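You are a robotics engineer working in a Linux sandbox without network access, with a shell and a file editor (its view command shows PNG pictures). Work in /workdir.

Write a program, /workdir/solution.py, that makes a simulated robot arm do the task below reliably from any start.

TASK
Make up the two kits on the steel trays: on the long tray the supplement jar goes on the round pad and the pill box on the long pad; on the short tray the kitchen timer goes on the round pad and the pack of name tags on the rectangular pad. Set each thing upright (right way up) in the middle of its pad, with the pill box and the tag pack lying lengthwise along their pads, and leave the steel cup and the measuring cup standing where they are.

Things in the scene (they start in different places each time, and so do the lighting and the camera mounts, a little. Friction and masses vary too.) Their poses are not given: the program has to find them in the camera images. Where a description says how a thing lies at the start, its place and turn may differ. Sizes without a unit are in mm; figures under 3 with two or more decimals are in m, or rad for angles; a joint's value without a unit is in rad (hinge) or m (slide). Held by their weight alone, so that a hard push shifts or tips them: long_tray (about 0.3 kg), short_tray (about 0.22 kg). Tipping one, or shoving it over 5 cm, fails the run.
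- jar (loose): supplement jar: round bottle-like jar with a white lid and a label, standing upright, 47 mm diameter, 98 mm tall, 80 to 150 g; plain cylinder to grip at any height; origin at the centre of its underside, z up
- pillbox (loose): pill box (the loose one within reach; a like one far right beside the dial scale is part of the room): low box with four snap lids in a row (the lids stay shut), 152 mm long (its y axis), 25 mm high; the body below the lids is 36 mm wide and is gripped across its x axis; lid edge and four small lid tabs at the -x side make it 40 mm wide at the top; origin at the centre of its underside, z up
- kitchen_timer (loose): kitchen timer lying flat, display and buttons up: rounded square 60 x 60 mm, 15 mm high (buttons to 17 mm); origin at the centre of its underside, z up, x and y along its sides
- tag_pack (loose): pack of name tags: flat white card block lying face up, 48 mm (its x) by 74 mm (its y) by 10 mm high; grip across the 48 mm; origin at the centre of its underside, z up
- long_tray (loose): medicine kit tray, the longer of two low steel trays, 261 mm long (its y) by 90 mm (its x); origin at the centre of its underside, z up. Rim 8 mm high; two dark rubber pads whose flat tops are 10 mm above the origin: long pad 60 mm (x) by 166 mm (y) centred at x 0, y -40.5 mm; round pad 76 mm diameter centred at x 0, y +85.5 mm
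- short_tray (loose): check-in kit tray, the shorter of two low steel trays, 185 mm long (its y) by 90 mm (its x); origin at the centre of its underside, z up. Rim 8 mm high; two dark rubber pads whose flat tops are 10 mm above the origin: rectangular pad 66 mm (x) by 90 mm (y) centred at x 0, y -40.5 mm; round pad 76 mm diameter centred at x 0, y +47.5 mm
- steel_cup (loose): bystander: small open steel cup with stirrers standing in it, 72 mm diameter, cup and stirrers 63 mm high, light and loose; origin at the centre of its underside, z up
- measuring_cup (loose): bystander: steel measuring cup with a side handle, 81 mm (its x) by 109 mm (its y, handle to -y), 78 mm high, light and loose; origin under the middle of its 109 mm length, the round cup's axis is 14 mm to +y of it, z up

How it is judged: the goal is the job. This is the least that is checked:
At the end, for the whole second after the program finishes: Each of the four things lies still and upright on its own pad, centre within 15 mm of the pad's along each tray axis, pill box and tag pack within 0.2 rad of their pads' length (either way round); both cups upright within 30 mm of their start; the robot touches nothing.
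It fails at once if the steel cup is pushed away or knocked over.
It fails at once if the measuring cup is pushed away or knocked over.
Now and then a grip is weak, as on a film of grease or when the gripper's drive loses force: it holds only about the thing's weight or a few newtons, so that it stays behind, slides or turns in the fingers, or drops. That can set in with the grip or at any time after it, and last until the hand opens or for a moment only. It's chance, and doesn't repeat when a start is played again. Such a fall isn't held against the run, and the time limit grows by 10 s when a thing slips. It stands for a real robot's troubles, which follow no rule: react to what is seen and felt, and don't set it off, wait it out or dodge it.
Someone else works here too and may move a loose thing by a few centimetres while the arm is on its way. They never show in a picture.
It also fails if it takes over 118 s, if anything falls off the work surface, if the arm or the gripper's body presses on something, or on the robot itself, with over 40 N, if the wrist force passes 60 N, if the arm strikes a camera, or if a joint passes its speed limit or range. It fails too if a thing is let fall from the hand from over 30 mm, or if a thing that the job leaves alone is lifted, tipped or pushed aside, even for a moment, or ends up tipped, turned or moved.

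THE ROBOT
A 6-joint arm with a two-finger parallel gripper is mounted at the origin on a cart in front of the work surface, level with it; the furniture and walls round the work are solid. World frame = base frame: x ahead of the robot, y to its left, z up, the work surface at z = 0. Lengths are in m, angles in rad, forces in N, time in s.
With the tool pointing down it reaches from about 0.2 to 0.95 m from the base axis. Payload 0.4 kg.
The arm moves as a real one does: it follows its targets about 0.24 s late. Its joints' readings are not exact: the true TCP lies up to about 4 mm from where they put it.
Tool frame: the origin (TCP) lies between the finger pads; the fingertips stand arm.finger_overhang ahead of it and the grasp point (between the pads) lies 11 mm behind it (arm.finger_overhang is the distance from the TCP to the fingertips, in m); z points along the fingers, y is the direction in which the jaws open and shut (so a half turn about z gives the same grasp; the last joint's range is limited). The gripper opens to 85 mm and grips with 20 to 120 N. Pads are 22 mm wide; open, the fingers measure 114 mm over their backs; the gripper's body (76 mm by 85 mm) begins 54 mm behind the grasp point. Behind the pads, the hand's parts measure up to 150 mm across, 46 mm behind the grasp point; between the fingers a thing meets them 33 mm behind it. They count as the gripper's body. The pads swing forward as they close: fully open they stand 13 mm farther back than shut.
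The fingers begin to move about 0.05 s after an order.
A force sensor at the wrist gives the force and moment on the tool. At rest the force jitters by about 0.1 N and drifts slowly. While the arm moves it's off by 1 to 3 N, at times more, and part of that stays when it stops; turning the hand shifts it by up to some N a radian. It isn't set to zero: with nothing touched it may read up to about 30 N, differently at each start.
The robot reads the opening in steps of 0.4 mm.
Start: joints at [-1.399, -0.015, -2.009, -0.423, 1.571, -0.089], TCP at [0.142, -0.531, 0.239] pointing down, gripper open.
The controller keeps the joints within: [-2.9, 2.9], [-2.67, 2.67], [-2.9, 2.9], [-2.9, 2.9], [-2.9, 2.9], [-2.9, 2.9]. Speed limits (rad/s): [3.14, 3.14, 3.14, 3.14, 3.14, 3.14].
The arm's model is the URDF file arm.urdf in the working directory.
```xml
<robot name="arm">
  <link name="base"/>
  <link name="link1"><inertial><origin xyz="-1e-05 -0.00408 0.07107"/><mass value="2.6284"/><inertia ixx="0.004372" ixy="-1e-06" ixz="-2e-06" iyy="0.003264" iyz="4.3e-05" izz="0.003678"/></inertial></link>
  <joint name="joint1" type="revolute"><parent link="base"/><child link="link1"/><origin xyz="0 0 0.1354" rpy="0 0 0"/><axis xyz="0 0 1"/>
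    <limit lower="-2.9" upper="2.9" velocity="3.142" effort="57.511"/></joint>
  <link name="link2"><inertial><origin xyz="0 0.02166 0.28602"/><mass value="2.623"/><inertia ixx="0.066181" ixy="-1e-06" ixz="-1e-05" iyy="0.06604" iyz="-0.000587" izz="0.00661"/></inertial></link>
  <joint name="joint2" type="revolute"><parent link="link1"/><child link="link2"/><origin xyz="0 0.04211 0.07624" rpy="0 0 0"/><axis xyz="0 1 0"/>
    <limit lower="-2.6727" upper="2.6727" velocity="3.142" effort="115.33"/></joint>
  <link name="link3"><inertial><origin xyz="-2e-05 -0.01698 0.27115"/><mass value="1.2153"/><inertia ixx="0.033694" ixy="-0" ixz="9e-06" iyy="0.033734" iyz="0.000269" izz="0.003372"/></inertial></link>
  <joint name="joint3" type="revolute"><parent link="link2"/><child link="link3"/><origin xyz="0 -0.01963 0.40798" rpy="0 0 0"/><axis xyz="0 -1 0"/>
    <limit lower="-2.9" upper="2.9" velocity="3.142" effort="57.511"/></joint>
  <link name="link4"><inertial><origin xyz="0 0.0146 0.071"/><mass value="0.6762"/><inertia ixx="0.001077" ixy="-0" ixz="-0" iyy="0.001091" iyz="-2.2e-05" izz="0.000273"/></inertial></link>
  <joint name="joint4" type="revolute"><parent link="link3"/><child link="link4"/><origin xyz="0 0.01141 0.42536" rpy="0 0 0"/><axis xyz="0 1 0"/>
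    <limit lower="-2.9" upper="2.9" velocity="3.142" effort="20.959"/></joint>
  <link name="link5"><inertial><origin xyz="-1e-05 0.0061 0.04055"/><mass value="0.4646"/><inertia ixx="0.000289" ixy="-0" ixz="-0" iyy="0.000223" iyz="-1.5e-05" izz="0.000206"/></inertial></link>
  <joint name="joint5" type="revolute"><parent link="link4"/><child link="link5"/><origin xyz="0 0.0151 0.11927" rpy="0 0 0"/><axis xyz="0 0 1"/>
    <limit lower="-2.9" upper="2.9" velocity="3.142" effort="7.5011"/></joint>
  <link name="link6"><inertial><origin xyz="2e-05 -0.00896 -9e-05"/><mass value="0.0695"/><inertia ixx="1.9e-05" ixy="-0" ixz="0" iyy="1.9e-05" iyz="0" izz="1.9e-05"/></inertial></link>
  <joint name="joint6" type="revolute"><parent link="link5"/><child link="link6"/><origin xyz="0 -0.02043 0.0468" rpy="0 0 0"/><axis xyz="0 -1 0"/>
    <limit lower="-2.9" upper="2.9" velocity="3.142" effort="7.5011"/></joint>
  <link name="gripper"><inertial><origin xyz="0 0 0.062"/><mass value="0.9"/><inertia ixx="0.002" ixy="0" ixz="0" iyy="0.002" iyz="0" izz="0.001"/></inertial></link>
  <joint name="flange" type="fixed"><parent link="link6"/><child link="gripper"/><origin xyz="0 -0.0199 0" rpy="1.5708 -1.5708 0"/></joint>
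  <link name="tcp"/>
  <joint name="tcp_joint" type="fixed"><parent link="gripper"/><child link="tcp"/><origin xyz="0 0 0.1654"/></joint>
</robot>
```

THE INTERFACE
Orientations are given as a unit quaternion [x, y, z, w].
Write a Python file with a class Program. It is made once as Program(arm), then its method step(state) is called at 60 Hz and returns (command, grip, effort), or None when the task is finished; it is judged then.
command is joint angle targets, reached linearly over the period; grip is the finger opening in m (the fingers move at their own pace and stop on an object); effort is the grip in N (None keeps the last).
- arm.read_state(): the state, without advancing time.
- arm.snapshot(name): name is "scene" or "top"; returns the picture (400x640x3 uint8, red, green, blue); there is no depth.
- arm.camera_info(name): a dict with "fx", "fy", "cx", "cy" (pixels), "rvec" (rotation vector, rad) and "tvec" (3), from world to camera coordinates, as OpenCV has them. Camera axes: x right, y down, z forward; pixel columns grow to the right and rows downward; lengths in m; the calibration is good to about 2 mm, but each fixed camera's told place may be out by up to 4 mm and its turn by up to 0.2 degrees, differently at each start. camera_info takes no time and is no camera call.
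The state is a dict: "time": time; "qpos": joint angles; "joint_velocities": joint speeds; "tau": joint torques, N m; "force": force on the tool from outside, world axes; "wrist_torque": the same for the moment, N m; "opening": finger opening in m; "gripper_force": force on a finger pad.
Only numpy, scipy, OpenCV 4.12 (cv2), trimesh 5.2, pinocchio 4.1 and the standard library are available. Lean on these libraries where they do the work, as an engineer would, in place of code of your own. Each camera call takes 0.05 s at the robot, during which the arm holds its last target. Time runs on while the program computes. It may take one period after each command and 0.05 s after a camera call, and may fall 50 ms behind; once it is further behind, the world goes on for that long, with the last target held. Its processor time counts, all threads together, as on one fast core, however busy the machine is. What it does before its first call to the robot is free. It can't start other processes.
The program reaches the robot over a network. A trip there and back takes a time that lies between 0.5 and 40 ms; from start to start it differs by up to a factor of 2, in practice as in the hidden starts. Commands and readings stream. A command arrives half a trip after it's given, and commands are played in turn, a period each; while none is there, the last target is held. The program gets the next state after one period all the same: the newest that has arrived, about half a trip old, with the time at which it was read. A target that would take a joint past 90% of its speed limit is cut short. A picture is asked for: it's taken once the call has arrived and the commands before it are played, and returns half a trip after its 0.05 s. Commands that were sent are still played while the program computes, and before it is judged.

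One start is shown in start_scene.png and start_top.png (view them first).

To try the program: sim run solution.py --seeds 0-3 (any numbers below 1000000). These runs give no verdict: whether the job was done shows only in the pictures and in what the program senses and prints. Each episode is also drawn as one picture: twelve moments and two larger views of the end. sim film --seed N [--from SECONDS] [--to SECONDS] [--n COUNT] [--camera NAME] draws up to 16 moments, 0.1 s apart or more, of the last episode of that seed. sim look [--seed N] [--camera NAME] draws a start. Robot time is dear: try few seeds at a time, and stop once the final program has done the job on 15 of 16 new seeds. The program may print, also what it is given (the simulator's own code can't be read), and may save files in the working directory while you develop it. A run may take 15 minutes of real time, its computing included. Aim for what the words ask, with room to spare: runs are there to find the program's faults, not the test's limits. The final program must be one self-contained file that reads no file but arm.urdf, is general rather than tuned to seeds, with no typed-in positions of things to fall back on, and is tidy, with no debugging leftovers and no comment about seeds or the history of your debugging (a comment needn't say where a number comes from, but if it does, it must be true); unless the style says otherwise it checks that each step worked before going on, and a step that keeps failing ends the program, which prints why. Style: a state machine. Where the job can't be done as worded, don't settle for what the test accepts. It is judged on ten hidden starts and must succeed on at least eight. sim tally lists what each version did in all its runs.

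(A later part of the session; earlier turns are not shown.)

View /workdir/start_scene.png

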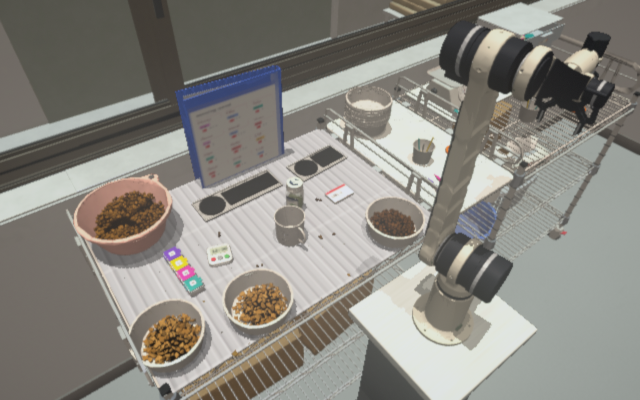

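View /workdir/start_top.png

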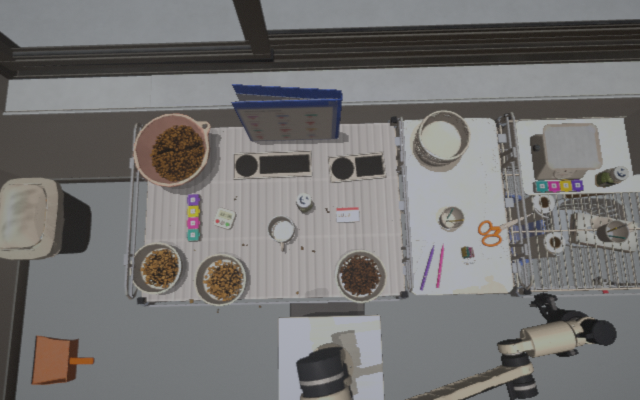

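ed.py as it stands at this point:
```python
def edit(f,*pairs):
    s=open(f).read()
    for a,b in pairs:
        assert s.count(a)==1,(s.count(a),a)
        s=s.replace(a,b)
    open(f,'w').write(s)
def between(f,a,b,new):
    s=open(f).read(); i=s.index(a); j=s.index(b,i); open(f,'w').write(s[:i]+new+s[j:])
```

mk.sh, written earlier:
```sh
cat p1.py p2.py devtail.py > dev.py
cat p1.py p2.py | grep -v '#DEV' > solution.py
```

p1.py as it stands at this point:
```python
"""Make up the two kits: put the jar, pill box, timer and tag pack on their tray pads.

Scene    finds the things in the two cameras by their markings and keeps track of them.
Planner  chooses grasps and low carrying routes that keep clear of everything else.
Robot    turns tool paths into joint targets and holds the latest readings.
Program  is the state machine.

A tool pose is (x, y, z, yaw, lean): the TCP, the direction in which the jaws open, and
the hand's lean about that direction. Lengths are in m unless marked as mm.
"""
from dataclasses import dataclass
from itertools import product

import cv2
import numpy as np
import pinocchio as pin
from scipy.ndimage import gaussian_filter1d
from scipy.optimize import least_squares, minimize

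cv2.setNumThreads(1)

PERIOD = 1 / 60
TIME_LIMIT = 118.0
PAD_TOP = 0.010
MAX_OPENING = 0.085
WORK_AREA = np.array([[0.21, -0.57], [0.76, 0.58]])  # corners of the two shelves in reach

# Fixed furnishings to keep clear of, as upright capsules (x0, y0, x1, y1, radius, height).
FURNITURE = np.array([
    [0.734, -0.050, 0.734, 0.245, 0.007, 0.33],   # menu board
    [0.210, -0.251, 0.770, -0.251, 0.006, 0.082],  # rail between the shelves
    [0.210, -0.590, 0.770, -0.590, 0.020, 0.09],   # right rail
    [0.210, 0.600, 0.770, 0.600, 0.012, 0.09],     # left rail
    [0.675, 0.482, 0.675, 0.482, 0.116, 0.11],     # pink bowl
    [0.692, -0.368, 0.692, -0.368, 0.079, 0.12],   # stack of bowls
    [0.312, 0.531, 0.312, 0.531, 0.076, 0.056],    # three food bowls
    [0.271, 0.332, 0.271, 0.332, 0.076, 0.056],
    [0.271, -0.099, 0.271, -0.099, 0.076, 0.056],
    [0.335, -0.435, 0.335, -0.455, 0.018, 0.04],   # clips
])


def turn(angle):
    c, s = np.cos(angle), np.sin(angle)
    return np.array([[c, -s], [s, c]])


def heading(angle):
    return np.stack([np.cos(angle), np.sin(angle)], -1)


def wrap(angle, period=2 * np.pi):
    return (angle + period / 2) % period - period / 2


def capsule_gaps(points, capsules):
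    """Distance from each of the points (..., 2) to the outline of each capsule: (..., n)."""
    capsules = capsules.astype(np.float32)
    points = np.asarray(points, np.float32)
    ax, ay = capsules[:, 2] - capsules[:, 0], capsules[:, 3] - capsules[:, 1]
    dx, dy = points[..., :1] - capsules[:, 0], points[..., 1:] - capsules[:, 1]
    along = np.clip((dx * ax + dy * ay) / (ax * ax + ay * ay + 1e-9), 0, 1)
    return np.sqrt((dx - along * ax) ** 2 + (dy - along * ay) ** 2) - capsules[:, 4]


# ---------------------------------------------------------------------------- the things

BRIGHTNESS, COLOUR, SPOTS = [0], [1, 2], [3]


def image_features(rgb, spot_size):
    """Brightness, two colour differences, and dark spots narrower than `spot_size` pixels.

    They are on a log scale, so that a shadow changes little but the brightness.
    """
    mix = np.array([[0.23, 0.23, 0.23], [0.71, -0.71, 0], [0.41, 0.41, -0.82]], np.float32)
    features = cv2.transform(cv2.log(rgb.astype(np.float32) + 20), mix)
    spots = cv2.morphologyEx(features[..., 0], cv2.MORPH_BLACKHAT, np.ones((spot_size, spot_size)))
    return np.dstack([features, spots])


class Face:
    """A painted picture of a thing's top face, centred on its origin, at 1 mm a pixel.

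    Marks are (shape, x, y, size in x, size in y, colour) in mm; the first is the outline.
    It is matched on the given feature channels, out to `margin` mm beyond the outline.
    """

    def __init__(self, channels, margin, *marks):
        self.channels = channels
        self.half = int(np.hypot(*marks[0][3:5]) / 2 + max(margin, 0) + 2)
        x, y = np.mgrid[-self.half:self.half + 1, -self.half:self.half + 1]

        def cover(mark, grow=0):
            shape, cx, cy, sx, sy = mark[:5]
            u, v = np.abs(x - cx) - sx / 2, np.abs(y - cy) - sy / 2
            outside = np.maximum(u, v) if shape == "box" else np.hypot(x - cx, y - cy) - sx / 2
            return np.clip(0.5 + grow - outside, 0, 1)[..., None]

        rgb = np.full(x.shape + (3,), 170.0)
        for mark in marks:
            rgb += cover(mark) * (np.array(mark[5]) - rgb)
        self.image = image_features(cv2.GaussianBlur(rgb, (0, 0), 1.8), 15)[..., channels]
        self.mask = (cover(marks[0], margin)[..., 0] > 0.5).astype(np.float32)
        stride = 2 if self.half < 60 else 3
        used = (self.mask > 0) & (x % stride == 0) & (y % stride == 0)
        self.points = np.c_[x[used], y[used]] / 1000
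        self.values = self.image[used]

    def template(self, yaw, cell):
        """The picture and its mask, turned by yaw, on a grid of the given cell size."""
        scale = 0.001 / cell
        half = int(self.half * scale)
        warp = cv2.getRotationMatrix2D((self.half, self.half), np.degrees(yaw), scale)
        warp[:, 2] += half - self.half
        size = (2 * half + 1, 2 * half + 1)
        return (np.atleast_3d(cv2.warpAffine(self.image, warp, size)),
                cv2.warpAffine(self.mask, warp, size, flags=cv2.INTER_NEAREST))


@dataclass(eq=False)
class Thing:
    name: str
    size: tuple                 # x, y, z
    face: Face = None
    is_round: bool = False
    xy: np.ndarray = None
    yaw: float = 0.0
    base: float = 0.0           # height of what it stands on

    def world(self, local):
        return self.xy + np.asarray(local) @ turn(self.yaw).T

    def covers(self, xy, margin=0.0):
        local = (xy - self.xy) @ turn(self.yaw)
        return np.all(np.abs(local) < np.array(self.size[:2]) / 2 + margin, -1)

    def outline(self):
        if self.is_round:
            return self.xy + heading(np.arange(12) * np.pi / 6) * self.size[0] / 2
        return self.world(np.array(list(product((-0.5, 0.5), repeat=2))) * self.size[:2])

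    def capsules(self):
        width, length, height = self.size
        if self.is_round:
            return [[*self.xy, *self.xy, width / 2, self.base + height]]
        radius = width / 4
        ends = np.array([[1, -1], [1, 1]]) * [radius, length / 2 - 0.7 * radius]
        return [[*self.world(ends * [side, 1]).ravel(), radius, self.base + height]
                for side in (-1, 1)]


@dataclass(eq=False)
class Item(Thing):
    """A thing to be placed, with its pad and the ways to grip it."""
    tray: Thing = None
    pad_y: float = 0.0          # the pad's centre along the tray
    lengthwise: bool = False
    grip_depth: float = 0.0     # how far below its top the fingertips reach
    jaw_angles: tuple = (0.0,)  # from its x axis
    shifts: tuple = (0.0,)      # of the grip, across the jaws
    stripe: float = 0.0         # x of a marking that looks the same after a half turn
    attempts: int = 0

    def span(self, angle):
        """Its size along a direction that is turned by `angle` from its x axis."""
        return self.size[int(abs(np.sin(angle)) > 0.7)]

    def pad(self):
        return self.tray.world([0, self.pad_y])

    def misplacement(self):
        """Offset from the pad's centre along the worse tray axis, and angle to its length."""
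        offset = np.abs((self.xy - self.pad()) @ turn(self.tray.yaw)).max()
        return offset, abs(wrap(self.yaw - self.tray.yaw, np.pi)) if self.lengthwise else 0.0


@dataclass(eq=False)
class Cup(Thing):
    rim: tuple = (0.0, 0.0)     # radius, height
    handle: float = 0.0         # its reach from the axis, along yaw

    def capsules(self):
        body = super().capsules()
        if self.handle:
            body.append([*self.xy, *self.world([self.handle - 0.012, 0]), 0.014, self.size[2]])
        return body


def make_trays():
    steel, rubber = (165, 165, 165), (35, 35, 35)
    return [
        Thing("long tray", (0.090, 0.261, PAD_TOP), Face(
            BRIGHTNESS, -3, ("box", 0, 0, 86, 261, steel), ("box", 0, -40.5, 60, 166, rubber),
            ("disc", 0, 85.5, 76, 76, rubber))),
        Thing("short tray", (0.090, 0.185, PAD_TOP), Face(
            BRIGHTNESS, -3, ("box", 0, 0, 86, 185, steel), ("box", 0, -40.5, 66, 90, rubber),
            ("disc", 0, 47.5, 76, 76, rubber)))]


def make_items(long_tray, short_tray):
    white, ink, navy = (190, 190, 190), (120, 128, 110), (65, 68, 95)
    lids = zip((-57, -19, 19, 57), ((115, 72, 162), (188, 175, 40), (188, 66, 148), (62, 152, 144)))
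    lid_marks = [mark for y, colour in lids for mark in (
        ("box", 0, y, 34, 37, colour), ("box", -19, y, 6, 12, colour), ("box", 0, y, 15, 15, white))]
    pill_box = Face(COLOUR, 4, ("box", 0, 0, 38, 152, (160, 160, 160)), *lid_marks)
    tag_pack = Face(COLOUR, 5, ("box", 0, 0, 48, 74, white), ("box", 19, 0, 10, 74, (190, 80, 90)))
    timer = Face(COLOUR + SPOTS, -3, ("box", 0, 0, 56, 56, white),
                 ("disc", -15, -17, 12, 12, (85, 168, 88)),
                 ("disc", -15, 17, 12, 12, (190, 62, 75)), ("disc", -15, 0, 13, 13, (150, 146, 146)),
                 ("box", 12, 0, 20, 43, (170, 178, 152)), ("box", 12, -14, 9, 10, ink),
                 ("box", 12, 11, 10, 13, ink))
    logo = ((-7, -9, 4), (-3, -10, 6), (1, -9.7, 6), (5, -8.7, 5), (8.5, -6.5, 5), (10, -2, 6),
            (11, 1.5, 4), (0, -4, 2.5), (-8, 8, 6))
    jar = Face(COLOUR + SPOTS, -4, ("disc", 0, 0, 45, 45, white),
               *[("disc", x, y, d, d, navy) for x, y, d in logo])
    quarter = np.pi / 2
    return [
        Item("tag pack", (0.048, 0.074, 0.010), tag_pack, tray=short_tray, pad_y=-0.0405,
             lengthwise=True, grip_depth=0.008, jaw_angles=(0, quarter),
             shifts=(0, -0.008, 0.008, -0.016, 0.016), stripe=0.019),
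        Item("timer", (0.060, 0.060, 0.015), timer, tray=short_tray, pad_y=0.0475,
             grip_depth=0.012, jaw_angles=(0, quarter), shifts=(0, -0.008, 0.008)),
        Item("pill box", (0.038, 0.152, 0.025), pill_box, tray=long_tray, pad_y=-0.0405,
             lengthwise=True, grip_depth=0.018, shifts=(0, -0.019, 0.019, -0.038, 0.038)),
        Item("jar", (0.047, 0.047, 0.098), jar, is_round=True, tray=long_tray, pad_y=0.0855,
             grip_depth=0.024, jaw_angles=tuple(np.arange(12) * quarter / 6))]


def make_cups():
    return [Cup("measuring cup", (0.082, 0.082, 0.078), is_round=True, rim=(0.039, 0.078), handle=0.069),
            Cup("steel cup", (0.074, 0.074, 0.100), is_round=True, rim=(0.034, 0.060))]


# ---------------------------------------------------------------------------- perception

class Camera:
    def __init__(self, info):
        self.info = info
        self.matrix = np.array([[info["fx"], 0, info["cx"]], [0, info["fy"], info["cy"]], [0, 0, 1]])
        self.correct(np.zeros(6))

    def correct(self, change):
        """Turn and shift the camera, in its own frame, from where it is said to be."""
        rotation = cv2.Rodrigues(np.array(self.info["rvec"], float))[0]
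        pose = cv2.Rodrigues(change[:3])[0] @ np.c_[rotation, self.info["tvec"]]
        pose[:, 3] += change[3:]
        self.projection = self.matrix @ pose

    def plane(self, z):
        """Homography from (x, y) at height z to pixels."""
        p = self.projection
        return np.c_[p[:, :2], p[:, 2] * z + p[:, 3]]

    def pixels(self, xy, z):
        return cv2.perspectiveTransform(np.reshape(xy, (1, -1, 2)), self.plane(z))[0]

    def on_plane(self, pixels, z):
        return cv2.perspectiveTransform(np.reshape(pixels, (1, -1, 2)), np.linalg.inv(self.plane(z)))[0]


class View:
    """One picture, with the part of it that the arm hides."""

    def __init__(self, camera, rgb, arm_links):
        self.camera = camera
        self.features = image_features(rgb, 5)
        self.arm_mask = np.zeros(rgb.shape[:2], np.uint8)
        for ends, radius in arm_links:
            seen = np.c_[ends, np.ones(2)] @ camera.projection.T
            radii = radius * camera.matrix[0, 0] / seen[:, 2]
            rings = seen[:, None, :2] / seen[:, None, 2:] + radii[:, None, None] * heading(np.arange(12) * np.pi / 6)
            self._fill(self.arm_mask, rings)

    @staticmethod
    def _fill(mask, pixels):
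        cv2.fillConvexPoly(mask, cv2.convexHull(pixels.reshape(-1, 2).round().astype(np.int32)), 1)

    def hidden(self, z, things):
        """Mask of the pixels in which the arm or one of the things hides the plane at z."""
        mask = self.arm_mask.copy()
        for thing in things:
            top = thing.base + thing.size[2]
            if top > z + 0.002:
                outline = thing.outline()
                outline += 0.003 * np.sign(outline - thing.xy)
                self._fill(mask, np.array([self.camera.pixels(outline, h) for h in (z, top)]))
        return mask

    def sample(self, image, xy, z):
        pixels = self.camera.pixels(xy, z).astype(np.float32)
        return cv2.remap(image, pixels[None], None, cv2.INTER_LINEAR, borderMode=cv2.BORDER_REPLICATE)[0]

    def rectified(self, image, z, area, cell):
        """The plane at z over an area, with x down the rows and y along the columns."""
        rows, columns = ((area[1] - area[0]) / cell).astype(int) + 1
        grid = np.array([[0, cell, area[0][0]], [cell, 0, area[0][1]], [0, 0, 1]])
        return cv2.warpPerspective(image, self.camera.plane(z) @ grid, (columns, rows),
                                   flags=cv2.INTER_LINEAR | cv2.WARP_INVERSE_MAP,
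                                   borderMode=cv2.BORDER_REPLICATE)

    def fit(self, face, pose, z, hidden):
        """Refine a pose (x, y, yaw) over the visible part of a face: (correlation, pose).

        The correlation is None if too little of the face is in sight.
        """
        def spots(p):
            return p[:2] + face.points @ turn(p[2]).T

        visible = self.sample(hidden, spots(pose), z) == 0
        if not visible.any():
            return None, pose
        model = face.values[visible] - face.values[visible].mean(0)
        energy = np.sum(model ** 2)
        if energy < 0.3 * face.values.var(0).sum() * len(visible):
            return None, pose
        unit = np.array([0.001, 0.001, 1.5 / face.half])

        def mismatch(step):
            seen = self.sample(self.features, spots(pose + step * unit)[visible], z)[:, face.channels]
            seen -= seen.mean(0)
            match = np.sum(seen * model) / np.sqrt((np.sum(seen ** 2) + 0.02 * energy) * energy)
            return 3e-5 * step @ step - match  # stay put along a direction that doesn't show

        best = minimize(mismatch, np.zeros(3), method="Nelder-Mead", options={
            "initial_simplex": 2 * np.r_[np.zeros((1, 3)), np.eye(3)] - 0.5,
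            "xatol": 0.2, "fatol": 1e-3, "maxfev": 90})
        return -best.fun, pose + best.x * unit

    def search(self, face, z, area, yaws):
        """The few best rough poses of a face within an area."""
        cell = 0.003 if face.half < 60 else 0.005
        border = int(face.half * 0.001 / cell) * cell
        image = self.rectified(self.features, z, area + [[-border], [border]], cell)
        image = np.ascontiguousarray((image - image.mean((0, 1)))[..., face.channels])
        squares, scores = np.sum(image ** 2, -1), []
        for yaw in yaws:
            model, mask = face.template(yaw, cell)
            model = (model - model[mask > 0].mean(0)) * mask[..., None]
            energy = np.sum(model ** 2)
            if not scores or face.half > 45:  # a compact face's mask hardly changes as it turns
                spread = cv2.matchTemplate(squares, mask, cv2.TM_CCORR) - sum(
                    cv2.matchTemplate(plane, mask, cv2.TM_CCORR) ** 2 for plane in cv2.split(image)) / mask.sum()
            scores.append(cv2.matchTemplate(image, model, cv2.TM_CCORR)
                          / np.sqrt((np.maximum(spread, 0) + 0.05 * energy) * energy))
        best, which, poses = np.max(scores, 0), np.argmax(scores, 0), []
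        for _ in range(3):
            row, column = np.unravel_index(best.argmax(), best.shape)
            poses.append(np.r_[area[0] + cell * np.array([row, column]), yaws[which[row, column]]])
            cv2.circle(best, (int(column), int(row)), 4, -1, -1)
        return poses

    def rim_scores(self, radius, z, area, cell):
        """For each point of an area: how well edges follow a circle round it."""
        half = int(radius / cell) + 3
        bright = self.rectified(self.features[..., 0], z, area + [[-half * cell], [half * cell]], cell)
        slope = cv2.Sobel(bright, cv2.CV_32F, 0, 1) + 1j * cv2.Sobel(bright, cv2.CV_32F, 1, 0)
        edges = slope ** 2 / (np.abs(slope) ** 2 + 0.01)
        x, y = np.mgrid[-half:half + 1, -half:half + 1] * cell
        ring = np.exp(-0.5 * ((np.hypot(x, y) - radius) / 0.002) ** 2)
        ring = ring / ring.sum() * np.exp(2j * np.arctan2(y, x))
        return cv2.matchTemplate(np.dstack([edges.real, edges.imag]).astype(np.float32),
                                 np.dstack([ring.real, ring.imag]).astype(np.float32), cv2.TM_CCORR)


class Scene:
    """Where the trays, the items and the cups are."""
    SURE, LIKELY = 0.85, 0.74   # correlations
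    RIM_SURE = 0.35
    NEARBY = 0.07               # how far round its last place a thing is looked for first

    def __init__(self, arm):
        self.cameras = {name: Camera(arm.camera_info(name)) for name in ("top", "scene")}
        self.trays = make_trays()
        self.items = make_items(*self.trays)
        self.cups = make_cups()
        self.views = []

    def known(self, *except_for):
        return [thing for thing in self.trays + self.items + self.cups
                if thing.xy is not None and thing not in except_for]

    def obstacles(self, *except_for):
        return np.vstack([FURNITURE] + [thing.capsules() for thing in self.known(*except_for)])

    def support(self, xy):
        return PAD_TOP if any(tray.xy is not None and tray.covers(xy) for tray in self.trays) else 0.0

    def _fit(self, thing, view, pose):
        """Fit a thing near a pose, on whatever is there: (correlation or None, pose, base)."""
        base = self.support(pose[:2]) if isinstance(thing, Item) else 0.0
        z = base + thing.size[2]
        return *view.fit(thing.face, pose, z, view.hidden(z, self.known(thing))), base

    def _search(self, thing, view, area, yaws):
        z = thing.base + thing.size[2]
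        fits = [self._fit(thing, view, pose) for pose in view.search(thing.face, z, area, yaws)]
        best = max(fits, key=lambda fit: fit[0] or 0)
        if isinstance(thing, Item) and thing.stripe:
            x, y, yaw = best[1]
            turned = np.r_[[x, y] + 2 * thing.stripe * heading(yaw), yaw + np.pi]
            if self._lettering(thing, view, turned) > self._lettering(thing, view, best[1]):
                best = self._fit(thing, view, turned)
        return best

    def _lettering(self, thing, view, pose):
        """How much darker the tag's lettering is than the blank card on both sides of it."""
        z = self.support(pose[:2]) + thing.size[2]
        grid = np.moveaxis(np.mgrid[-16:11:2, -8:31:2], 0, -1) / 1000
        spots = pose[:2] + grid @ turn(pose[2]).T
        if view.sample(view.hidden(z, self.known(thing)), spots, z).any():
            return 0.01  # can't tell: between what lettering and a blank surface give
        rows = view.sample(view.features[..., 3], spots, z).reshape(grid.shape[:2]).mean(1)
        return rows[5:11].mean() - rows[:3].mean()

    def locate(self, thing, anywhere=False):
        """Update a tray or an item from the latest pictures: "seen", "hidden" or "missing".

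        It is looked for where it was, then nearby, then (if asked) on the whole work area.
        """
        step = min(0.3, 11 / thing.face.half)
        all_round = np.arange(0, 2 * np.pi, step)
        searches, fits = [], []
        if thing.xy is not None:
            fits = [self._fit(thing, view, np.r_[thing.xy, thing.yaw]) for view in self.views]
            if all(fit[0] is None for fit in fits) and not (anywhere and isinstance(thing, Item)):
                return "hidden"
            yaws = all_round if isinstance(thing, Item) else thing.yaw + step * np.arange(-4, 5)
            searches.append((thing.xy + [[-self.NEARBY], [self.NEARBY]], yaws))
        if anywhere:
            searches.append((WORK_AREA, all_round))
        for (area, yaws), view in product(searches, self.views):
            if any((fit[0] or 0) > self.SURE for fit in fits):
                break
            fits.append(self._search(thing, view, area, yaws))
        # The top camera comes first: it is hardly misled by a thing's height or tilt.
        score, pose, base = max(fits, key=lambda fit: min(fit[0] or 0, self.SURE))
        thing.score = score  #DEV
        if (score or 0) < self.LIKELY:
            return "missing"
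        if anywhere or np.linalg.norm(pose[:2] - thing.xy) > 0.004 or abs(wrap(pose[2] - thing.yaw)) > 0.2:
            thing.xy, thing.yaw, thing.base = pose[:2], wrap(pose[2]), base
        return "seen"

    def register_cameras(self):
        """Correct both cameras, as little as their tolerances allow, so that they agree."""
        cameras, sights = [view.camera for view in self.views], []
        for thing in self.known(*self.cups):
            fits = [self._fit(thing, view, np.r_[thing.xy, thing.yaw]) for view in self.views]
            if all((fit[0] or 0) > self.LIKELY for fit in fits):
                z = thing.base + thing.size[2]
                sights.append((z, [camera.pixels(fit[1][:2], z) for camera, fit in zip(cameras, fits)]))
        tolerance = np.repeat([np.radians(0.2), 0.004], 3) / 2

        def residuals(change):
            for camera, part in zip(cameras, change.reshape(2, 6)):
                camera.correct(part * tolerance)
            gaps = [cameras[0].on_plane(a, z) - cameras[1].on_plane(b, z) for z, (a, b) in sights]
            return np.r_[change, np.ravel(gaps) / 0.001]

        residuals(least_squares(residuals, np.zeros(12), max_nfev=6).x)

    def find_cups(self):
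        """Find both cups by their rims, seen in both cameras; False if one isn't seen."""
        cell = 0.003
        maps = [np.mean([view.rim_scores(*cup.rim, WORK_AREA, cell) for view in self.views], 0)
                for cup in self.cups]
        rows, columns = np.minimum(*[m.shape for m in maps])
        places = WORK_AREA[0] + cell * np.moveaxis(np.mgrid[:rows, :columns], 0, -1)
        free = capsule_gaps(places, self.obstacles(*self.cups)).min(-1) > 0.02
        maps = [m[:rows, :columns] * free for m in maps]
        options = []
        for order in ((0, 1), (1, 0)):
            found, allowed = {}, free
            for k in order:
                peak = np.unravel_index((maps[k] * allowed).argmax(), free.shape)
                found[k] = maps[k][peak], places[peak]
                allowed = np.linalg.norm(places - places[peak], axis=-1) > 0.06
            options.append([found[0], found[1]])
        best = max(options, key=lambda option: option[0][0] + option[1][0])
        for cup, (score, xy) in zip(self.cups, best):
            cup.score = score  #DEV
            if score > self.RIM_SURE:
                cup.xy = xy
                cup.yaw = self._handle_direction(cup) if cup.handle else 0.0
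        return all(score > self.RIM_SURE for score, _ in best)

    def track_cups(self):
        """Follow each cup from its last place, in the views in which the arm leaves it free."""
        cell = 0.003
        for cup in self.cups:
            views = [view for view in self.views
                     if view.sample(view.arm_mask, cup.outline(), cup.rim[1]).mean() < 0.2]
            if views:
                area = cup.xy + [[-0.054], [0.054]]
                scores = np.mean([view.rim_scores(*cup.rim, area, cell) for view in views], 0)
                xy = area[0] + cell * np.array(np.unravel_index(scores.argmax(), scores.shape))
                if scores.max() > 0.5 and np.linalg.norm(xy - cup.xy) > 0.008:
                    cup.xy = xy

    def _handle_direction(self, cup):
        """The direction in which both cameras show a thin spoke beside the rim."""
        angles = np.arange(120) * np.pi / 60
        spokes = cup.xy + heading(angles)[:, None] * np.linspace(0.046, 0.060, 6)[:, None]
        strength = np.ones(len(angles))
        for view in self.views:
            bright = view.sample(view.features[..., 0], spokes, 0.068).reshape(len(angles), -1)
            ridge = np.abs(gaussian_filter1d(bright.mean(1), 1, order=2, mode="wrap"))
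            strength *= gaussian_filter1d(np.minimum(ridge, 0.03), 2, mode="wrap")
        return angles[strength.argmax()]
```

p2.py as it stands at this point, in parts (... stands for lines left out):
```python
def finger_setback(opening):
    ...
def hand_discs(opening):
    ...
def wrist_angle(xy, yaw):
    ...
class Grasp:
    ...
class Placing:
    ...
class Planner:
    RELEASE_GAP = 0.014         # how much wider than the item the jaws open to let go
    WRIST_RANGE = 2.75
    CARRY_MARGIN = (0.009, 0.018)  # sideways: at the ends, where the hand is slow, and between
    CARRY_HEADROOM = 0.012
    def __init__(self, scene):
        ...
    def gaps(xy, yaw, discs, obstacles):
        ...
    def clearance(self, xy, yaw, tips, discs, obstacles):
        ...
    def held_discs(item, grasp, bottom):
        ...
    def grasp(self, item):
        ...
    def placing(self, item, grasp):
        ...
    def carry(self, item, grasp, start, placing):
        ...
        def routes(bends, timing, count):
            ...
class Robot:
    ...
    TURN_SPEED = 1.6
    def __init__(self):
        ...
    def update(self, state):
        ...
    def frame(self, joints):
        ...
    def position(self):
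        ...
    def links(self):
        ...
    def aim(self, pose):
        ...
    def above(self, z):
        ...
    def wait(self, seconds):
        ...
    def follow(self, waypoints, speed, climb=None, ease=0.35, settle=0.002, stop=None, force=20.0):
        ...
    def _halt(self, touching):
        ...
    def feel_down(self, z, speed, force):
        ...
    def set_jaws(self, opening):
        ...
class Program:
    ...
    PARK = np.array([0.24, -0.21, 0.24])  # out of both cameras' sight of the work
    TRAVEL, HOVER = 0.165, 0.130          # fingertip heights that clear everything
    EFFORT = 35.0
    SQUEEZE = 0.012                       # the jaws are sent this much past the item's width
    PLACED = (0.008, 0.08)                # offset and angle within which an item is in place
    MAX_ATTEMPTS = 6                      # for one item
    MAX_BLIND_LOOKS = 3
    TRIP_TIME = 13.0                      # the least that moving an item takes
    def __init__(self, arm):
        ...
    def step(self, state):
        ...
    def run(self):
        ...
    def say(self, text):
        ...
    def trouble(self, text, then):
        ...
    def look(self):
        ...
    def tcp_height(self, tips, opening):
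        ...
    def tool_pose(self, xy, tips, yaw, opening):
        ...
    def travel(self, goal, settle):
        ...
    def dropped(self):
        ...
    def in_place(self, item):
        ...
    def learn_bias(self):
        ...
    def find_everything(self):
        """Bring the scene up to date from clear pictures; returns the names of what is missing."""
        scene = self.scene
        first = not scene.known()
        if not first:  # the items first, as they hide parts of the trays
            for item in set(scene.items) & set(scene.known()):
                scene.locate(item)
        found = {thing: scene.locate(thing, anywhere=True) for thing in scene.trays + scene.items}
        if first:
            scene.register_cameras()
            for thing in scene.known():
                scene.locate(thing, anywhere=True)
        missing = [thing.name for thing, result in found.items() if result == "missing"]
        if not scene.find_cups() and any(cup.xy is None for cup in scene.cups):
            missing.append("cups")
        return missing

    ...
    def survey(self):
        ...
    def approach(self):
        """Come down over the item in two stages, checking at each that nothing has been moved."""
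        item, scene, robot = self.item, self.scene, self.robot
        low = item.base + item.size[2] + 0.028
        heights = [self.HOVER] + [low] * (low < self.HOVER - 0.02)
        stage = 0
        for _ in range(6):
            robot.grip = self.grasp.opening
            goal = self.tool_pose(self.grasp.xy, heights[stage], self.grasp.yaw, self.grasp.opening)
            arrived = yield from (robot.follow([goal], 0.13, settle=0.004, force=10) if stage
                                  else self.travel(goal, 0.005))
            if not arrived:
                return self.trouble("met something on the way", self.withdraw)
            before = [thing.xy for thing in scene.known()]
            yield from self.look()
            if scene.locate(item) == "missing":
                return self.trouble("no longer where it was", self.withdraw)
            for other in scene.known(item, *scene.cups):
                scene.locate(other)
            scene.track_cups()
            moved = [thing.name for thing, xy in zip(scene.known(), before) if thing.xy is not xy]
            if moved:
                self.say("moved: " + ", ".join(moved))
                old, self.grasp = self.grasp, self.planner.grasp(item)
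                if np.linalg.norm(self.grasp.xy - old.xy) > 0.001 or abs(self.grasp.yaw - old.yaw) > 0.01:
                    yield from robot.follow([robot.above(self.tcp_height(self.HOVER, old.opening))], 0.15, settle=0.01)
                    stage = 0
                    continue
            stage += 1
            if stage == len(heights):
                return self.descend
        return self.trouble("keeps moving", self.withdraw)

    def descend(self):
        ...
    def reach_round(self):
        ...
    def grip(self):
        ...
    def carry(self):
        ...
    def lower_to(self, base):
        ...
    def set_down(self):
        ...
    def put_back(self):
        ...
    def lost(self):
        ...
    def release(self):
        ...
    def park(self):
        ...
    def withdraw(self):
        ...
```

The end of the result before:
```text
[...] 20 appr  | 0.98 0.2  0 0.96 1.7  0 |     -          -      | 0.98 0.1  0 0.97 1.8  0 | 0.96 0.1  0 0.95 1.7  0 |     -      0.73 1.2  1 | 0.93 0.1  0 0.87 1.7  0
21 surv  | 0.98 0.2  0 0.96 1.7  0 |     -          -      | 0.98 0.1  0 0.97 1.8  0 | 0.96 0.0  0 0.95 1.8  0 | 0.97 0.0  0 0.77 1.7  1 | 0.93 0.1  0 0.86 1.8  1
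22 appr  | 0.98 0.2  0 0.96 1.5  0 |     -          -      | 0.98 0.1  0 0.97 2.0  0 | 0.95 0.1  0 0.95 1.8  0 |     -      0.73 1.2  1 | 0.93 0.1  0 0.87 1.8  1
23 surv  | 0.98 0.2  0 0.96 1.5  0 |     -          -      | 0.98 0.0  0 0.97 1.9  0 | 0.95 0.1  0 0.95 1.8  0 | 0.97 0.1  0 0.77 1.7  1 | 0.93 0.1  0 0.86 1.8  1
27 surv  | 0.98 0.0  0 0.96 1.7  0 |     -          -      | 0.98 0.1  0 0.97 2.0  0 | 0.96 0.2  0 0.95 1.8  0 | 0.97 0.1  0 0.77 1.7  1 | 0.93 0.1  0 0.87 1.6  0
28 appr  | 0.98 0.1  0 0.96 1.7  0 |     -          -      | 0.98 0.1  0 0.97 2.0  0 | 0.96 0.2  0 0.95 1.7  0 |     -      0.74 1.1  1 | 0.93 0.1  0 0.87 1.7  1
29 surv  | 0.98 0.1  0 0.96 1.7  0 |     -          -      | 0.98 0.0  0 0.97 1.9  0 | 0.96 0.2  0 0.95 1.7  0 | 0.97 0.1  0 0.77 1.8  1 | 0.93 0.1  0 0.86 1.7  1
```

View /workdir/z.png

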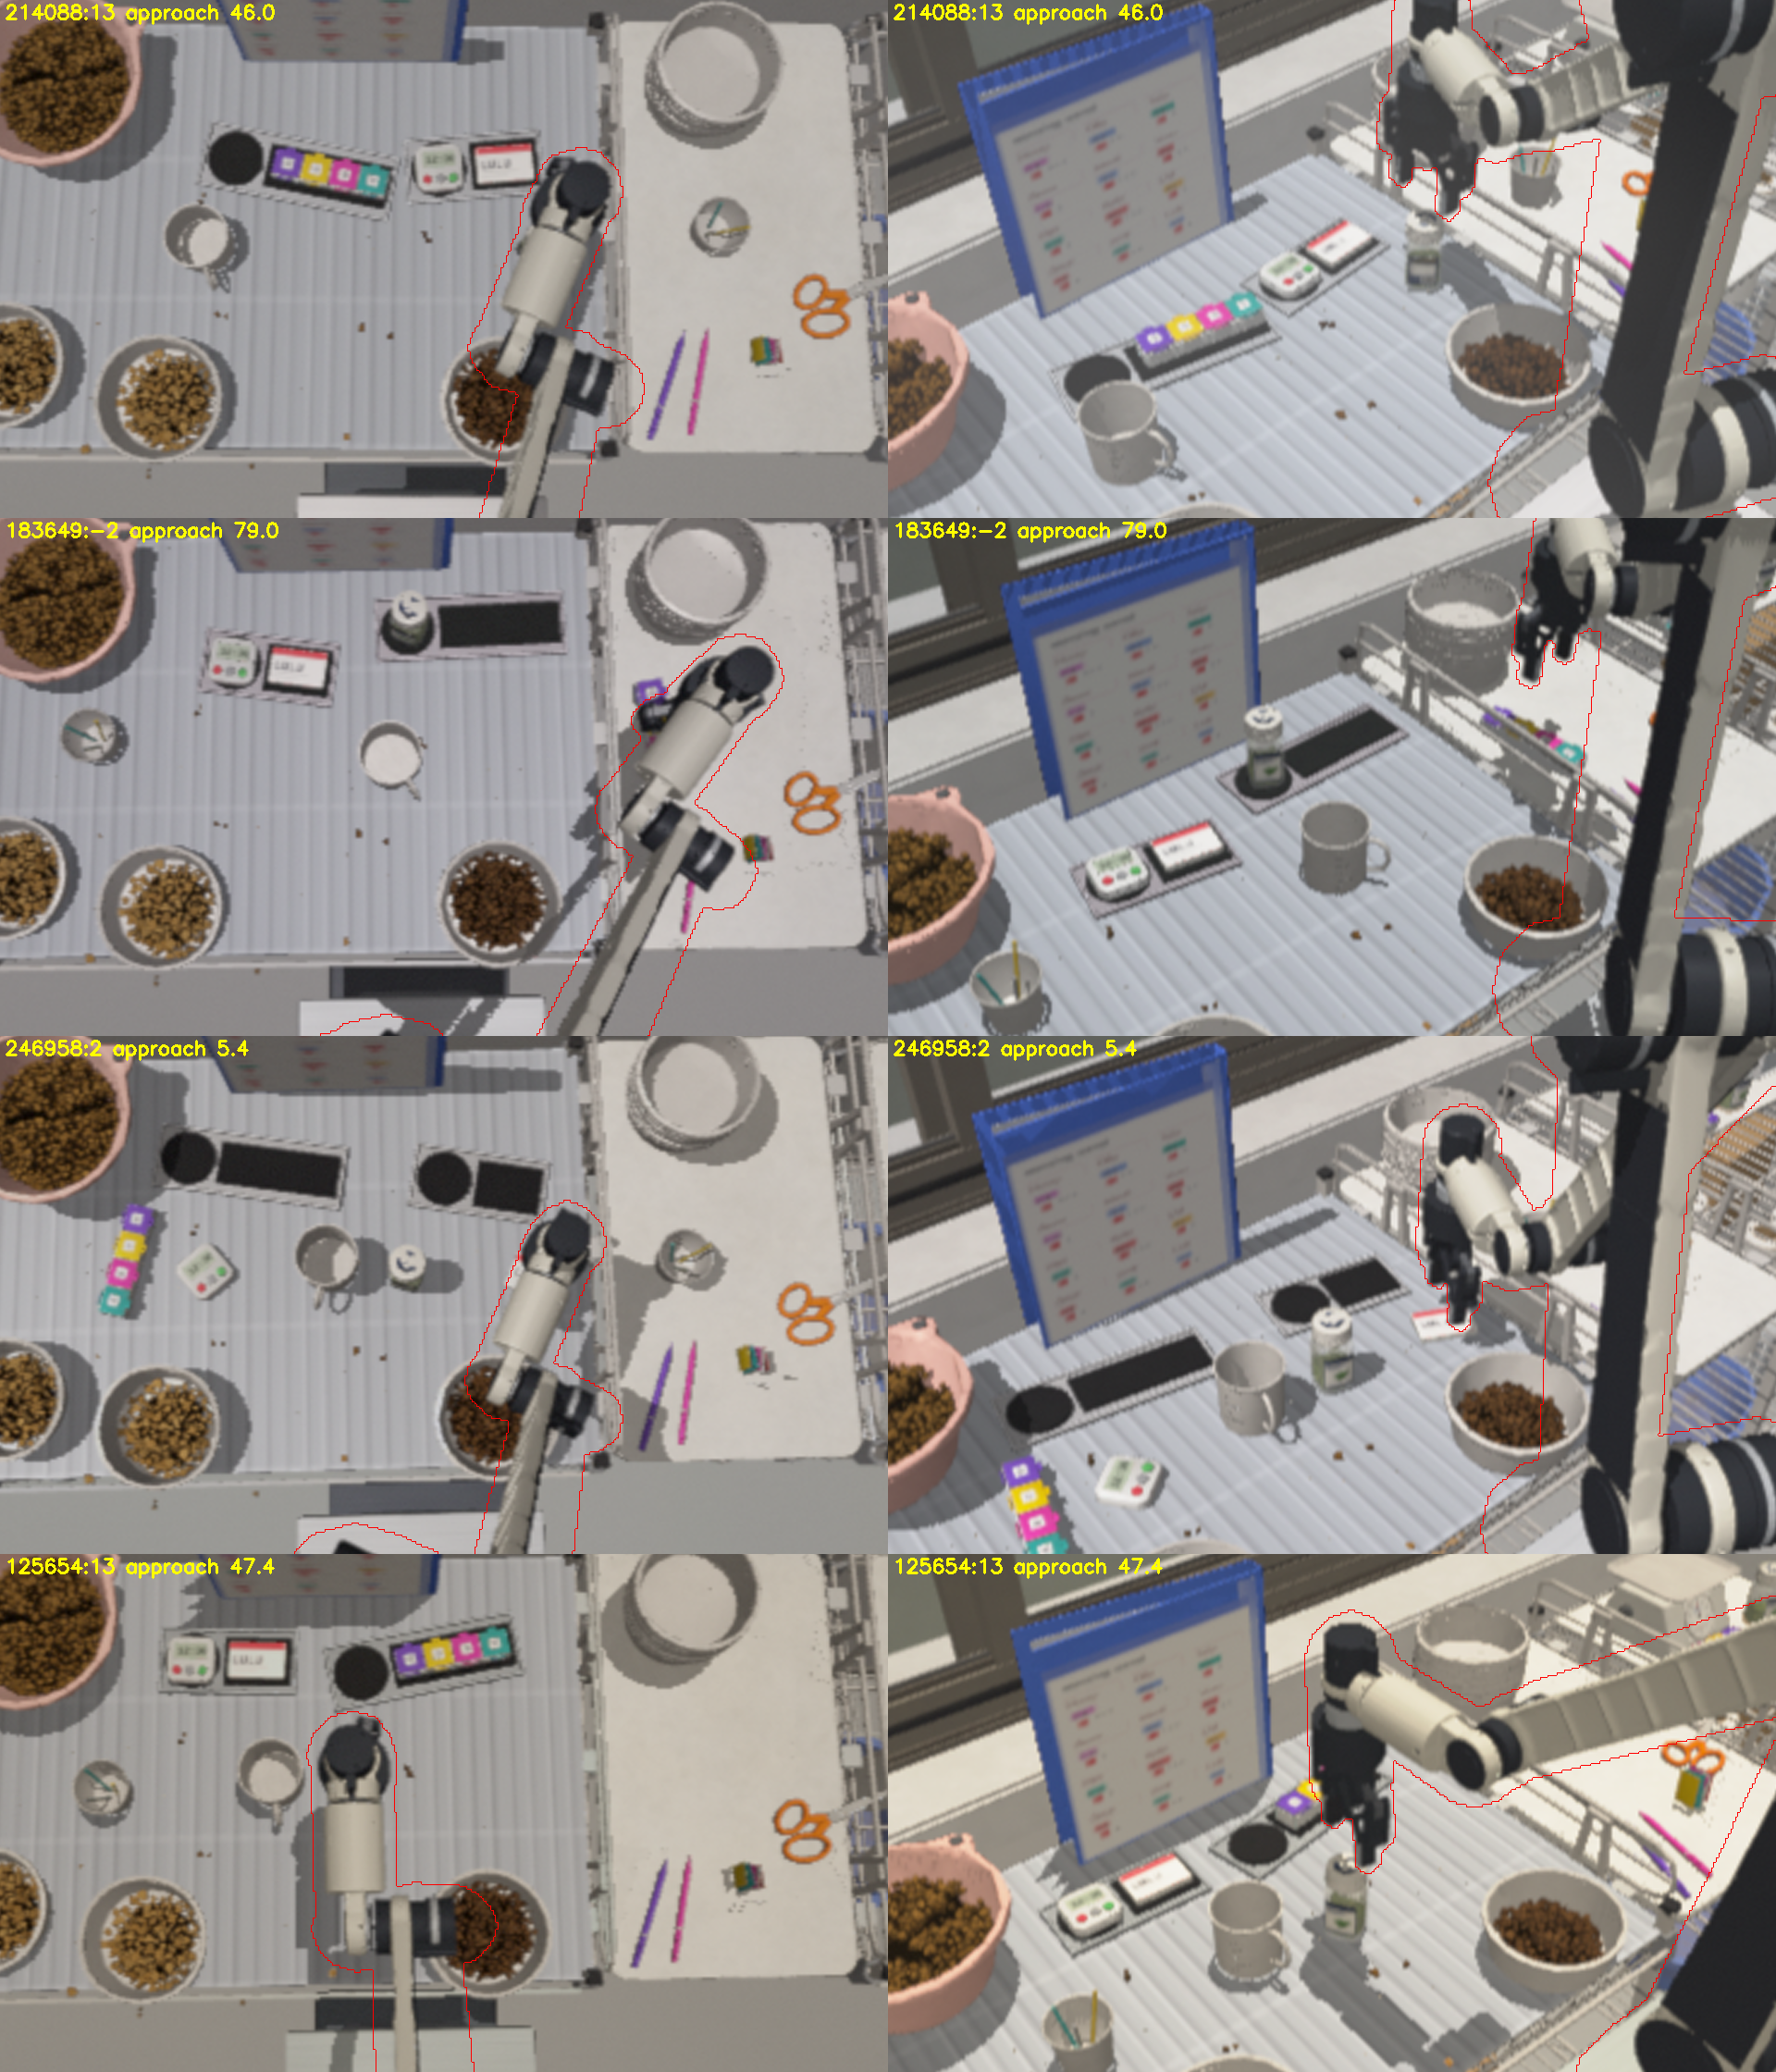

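```bash
cd /workdir; python - <<'E'
from ed import *
edit('p1.py',
("""    SURE, LIKELY = 0.85, 0.74   # correlations
""","""    SURE, LIKELY = 0.85, 0.74   # correlations
    STILL_THERE = 0.55          # enough for a thing in poor sight that fits just where it was
"""),
("""        if (score or 0) < self.LIKELY:
            return "missing"
        if anywhere or np.linalg.norm(pose[:2] - thing.xy) > 0.004 or abs(wrap(pose[2] - thing.yaw)) > 0.2:
""","""        if (score or 0) < self.LIKELY:
            stayed = thing.xy is not None and any(
                (fit[0] or 0) > self.STILL_THERE and not thing.moved_to(fit[1]) for fit in fits[:len(self.views)])
            return "seen" if stayed else "missing"
        if anywhere or thing.moved_to(pose):
"""),
("    def outline(self):","""    def moved_to(self, pose):
        turned = not self.is_round and abs(wrap(pose[2] - self.yaw)) > 0.15
        return turned or np.linalg.norm(pose[:2] - self.xy) > 0.004

    def outline(self):"""),
("""                if scores.max() > 0.5 and np.linalg.norm(xy - cup.xy) > 0.008:
                    cup.xy = xy
""","""                if scores.max() > max(0.45, 1.6 * scores[17:20, 17:20].max()):
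                    cup.xy = xy
                    if cup.handle and views == self.views:
                        cup.yaw = self._handle_direction(cup)
"""),
("                area = cup.xy + [[-0.054], [0.054]]\n","                area = cup.xy + [[-reach * cell], [reach * cell]]\n"),
("""        cell = 0.003
        for cup in self.cups:""","""        cell, reach = 0.003, 18
        for cup in self.cups:"""),
("""                if scores.max() > max(0.45, 1.6 * scores[17:20, 17:20].max()):""","""                staying = scores[reach - 1:reach + 2, reach - 1:reach + 2].max()
                if scores.max() > max(0.45, 1.6 * staying):"""),
("    attempts: int = 0\n","    attempts: int = 0\n    lost_at: np.ndarray = None  # where a close look last failed to find it\n"),
)
edit('p2.py',
("""        if not scene.find_cups() and any(cup.xy is None for cup in scene.cups):
            missing""","""        if all(cup.xy is not None for cup in scene.cups):
            scene.track_cups()
        elif not scene.find_cups():
            missing"""),
("""            if scene.locate(item) == "missing":
                return""","""            # If the survey has since found it in that same place, it just can't be seen from here.
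            poor_sight = item.lost_at is not None and not item.moved_to(item.lost_at)
            if scene.locate(item) == "missing" and not poor_sight:
                item.lost_at = np.r_[item.xy, item.yaw]
                return"""),
("""        low = item.base + item.size[2] + 0.028
        heights = [self.HOVER] + [low] * (low < self.HOVER - 0.02)
""","""        top = item.base + item.size[2]
        heights = [max(self.HOVER, top + 0.05), top + 0.028]
"""),
("self.tcp_height(self.HOVER, old.opening)","self.tcp_height(heights[0], old.opening)"),
)
E
sh mk.sh; cat > r.sh <<'E'
sim run $1 --seeds $2 > out_$2.txt; grep -v 'drawn' out_$2.txt | sed 's/(forces smoothed.*limit)//; s/ sc 0.* bias/ b/'
E
sh r.sh dev.py 3-8
```

```text
seed 3: ran (61.24 s, 2.1 s of it while the program computed)
  peaks : {'wrist_N': 12.28, 'joint_speed': 0.59}; upsets: ['pillbox was moved 25 mm at 30.1 s']
  printed:
    tag 183649
         surv 1.5
        t=1.5 b [0. 0.] 0.0 [] -> tag pack
         appr 4.4(0.98) desc 3.0 grip 0.3(w46.7 F37 room19 sh0) carr 2.1 set_ 1.4(dz-0.1 room72) rele 0.2 with 2.5 surv 0.1
        t=15.6 b [-2.5 -0.2] 1.6 [([3.0, -0.4], 0.0)] -> timer
         appr 3.0(0.94) desc 3.6 grip 0.3(w59.5 F38 room61 sh0) carr 2.2 set_ 1.6(dz0.8 room13) rele 0.2 with 2.7 surv 0.1
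        t=29.4 b [-2.2 -0.2] 1.4 [([3.2, -0.2], 0.0), ([-0.4, 0.5], 0.0)] -> pill box
      31.0 s  pill box: no longer where it was
         appr 1.6(0.74) with 1.5 surv 0.1
        t=32.6 b [-2.2 -0.2] 1.4 [([3.2, 0.1], 0.01), ([-0.5, 0.4], 0.0)] -> jar
         appr 2.2(0.89) desc 2.4 grip 0.3(w44.7 F36 room26 sh0) carr 2.7 set_ 2.5(dz0.7 room30) rele 0.2 with 2.1 surv 0.1
        t=45.4 b [-1.6  1.7] 1.4 [([3.1, -0.1], 0.0), ([-0.4, 0.6], 0.0), ([-0.7, -2.9], 0.0)] -> pill box
      59.8 s  Done. tag pack 3 mm off centre; timer 0 mm off centre; pill box 0 mm off centre; jar 3 mm off centre
         appr 3.0(0.72) desc 2.3 grip 0.3(w35.1 F38 room-2 sh0) carr 4.0 set_ 2.1(dz0.2 room21) rele 0.2 with 2.4 surv 0.1
        t=59.8 b [-1.9  1.6] 1.4 [([3.2, -0.1], 0.0), ([-0.4, 0.5], 0.0), ([0.2, -0.2], 0.0), ([-0.9, -2.8], 0.0)] -> pill box
seed 4: ran (60.83 s, 1.63 s of it while the program computed)
  peaks : {'wrist_N': 14.65, 'joint_speed': 0.47}
  printed:
    tag 161596
         surv 1.5
        t=1.5 b [0. 0.] 0.0 [] -> tag pack
         appr 3.5(0.95) desc 3.0 grip 0.3(w46.7 F37 room41 sh0) carr 2.1 set_ 1.4(dz0.2 room43) rele 0.2 with 2.3 surv 0.2
        t=14.5 b [2.1 0. ] 1.4 [([-2.7, -1.5], 0.0)] -> timer
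         appr 3.8(0.93) desc 3.6 grip 0.4(w59.1 F38 room39 sh0) carr 2.3 set_ 1.7(dz0.4 room19) rele 0.3 with 2.4 surv 0.1
        t=29.0 b [ 2.2 -0.1] 1.5 [([-2.3, -2.1], 0.0), ([-0.1, 0.2], 0.0)] -> pill box
         appr 3.0(0.91) desc 2.2 grip 0.4(w35.5 F34 room79 sh0) carr 4.9 set_ 2.1(dz0.9 room28) rele 0.3 with 2.6 surv 0.1
        t=44.5 b [3.3 3.3] 1.5 [([-2.4, -2.5], 0.0), ([-0.0, 0.2], 0.0), ([-0.5, -4.5], 0.0)] -> jar
      59.4 s  Done. tag pack 3 mm off centre; timer 0 mm off centre; pill box 5 mm off centre; jar 2 mm off centre
         appr 4.0(0.92) desc 2.5 grip 0.3(w45.1 F38 room72 sh0) carr 2.5 set_ 2.5(dz0.8 room25) rele 0.3 with 2.7 surv 0.1
        t=59.4 b [2.5 2.9] 1.5 [([-2.3, -2.6], 0.0), ([-0.2, 0.2], 0.0), ([-0.3, -4.5], 0.0), ([1.9, 0.5], 0.0)] -> jar
seed 5: ran (60.86 s, 1.65 s of it while the program computed)
  peaks : {'wrist_N': 14.43, 'joint_speed': 0.51}
  printed:
    tag 167705
         surv 1.6
        t=1.6 b [0. 0.] 0.0 [] -> tag pack
         appr 3.3(0.93) desc 3.0 grip 0.3(w46.7 F38 room42 sh0) carr 2.7 set_ 1.4(dz0.2 room51) rele 0.2 with 2.5 surv 0.2
        t=15.2 b [-2.   0.5] 1.4 [([1.9, -1.4], 0.0)] -> timer
         appr 4.2(0.95) desc 3.6 grip 0.3(w59.5 F38 room26 sh0) carr 2.1 set_ 1.7(dz0.6 room14) rele 0.3 with 2.7 surv 0.1
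        t=30.2 b [-1.9  0.5] 1.5 [([2.3, -0.1], 0.01), ([-0.2, 0.3], 0.0)] -> pill box
         appr 3.0(0.91) desc 2.2 grip 0.4(w35.1 F54 room70 sh0) carr 4.1 set_ 2.1(dz0.5 room49) rele 0.3 with 2.3 surv 0.1
        t=44.6 b [-0.6  2.3] 1.5 [([2.4, -0.3], 0.01), ([-0.3, 0.3], 0.0), ([-2.6, -2.8], 0.01)] -> jar
      59.5 s  Done. tag pack 2 mm off centre; timer 0 mm off centre; pill box 3 mm off centre; jar 1 mm off centre
         appr 3.2(0.88) desc 2.4 grip 0.4(w44.7 F39 room21 sh0) carr 3.7 set_ 2.5(dz0.3 room27) rele 0.2 with 2.2 surv 0.1
        t=59.5 b [-0.4  1.7] 1.5 [([2.3, -0.7], 0.01), ([-0.3, 0.2], 0.0), ([-2.6, -2.8], 0.01), ([-1.0, 0.6], 0.0)] -> jar
seed 6: ran (72.08 s, 1.55 s of it while the program computed)
  peaks : {'wrist_N': 17.6, 'joint_speed': 0.65}
  printed:
    tag 88019
         surv 1.4
        t=1.4 b [0. 0.] 0.0 [] -> tag pack
         appr 4.6(0.97) desc 3.0 grip 0.3(w46.7 F37 room19 sh0) carr 2.9 set_ 1.4(dz0.1 room50) rele 0.2 with 2.3 surv 0.2
        t=16.4 b [-3.8  0.3] 1.6 [([4.2, -0.4], 0.01)] -> timer
      25.3 s  timer: slipped out of the fingers
         appr 3.3(0.90) desc 3.6 grip 0.3(w59.1 F38 room40 sh0) carr 1.2 lost 0.3 with 1.8 surv 0.2
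        t=27.3 b [-3.8  0.3] 1.4 [([4.2, -0.2], 0.01)] -> timer
         appr 2.9(0.89) desc 3.6 grip 0.4(w59.1 F38 room41 sh0) carr 2.2 set_ 1.7(dz0.4 room18) rele 0.3 with 2.3 surv 0.1
        t=40.8 b [-3.8  1.4] 1.5 [([4.6, 0.4], 0.01), ([0.7, -1.0], 0.0)] -> pill box
         appr 3.2(0.92) desc 2.2 grip 0.4(w35.1 F38 room64 sh0) carr 4.6 set_ 2.1(dz-0.1 room31) rele 0.2 with 2.7 surv 0.2
        t=56.3 b [-3.9  0.7] 1.5 [([4.7, 0.3], 0.01), ([0.7, -1.1], 0.0), ([-0.1, 0.9], 0.0)] -> jar
      70.7 s  Done. tag pack 5 mm off centre; timer 1 mm off centre; pill box 1 mm off centre; jar 2 mm off centre
         appr 2.1(0.88) desc 2.5 grip 0.4(w44.7 F39 room114 sh0) carr 4.2 set_ 2.3(dz3.2 room24) rele 0.3 with 2.5 surv 0.1
        t=70.7 b [-4.1  1. ] 1.5 [([4.6, 0.3], 0.01), ([0.7, -1.0], 0.0), ([-0.1, 1.0], 0.0), ([2.1, 1.5], 0.0)] -> jar
seed 7: ran (59.88 s, 1.82 s of it while the program computed)
  peaks : {'wrist_N': 19.15, 'joint_speed': 0.49}
  printed:
    tag 43598
         surv 1.5
        t=1.5 b [0. 0.] 0.0 [] -> tag pack
         appr 4.5(0.95) desc 3.0 grip 0.3(w46.7 F37 room20 sh-8) carr 2.0 set_ 1.4(dz0.2 room77) rele 0.2 with 2.6 surv 0.1
        t=15.7 b [-1.  -0.3] 1.4 [([0.7, 0.2], 0.0)] -> timer
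         appr 2.7(0.89) desc 3.6 grip 0.4(w59.1 F38 room29 sh0) carr 3.3 set_ 2.3(dz0.5 room18) rele 0.3 with 2.8 surv 0.1
        t=31.2 b [-0.7 -0.7] 1.3 [([1.1, 0.2], 0.01), ([-0.3, 0.6], 0.0)] -> jar
         appr 2.3(0.92) desc 2.5 grip 0.3(w45.1 F38 room75 sh0) carr 2.4 set_ 2.5(dz0.7 room57) rele 0.3 with 2.2 surv 0.1
        t=43.8 b [-0.8  0.1] 1.3 [([1.1, 0.1], 0.01), ([-0.4, 0.6], 0.0), ([0.8, -0.1], 0.0)] -> pill box
      58.5 s  Done. tag pack 1 mm off centre; timer 1 mm off centre; pill box 1 mm off centre; jar 1 mm off centre
         appr 2.9(0.76) desc 2.3 grip 0.4(w35.1 F38 room9 sh0) carr 4.3 set_ 2.1(dz0.4 room24) rele 0.2 with 2.4 surv 0.1
        t=58.5 b [-0.7 -0.4] 1.3 [([1.1, 0.2], 0.01), ([-0.5, 0.6], 0.0), ([-0.9, 1.0], 0.02), ([0.6, -0.4], 0.0)] -> pill box
seed 8: ran (61.0 s, 1.43 s of it while the program computed)
  peaks : {'wrist_N': 18.29, 'joint_speed': 0.63}; upsets: ['pillbox was moved 16 mm at 31.0 s']
  printed:
    tag 149298
         surv 1.4
        t=1.4 b [0. 0.] 0.0 [] -> tag pack
         appr 3.6(0.96) desc 3.0 grip 0.3(w46.7 F37 room38 sh0) carr 2.5 set_ 1.4(dz0.2 room82) rele 0.2 with 2.2 surv 0.1
        t=14.8 b [-1.9  1.1] 1.4 [([2.6, -1.5], 0.0)] -> timer
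         appr 4.0(0.88) desc 3.6 grip 0.3(w59.5 F38 room67 sh0) carr 2.1 set_ 1.7(dz0.6 room14) rele 0.3 with 2.4 surv 0.1
        t=29.3 b [-1.9  1.1] 1.3 [([2.9, -0.1], 0.01), ([-0.1, -0.2], 0.0)] -> pill box
      31.4 s  moved: pill box
         appr 4.4(0.95) desc 2.2 grip 0.4(w35.1 F38 room38 sh0) carr 3.0 set_ 2.1(dz0.2 room20) rele 0.2 with 2.6 surv 0.1
        t=44.4 b [-2.2  1.7] 1.3 [([2.9, -0.3], 0.01), ([-0.0, -0.3], 0.0), ([-0.5, -0.8], 0.0)] -> jar
      59.6 s  Done. tag pack 3 mm off centre; timer 0 mm off centre; pill box 1 mm off centre; jar 3 mm off centre
         appr 2.5(0.87) desc 2.5 grip 0.3(w45.1 F38 room28 sh0) carr 4.6 set_ 2.5(dz0.9 room25) rele 0.3 with 2.5 surv 0.1
        t=59.6 b [-2.5  2.4] 1.3 [([2.9, 0.1], 0.01), ([-0.0, -0.2], 0.0), ([-0.4, -0.8], 0.0), ([2.6, -1.2], 0.0)] -> jar
6 run
```

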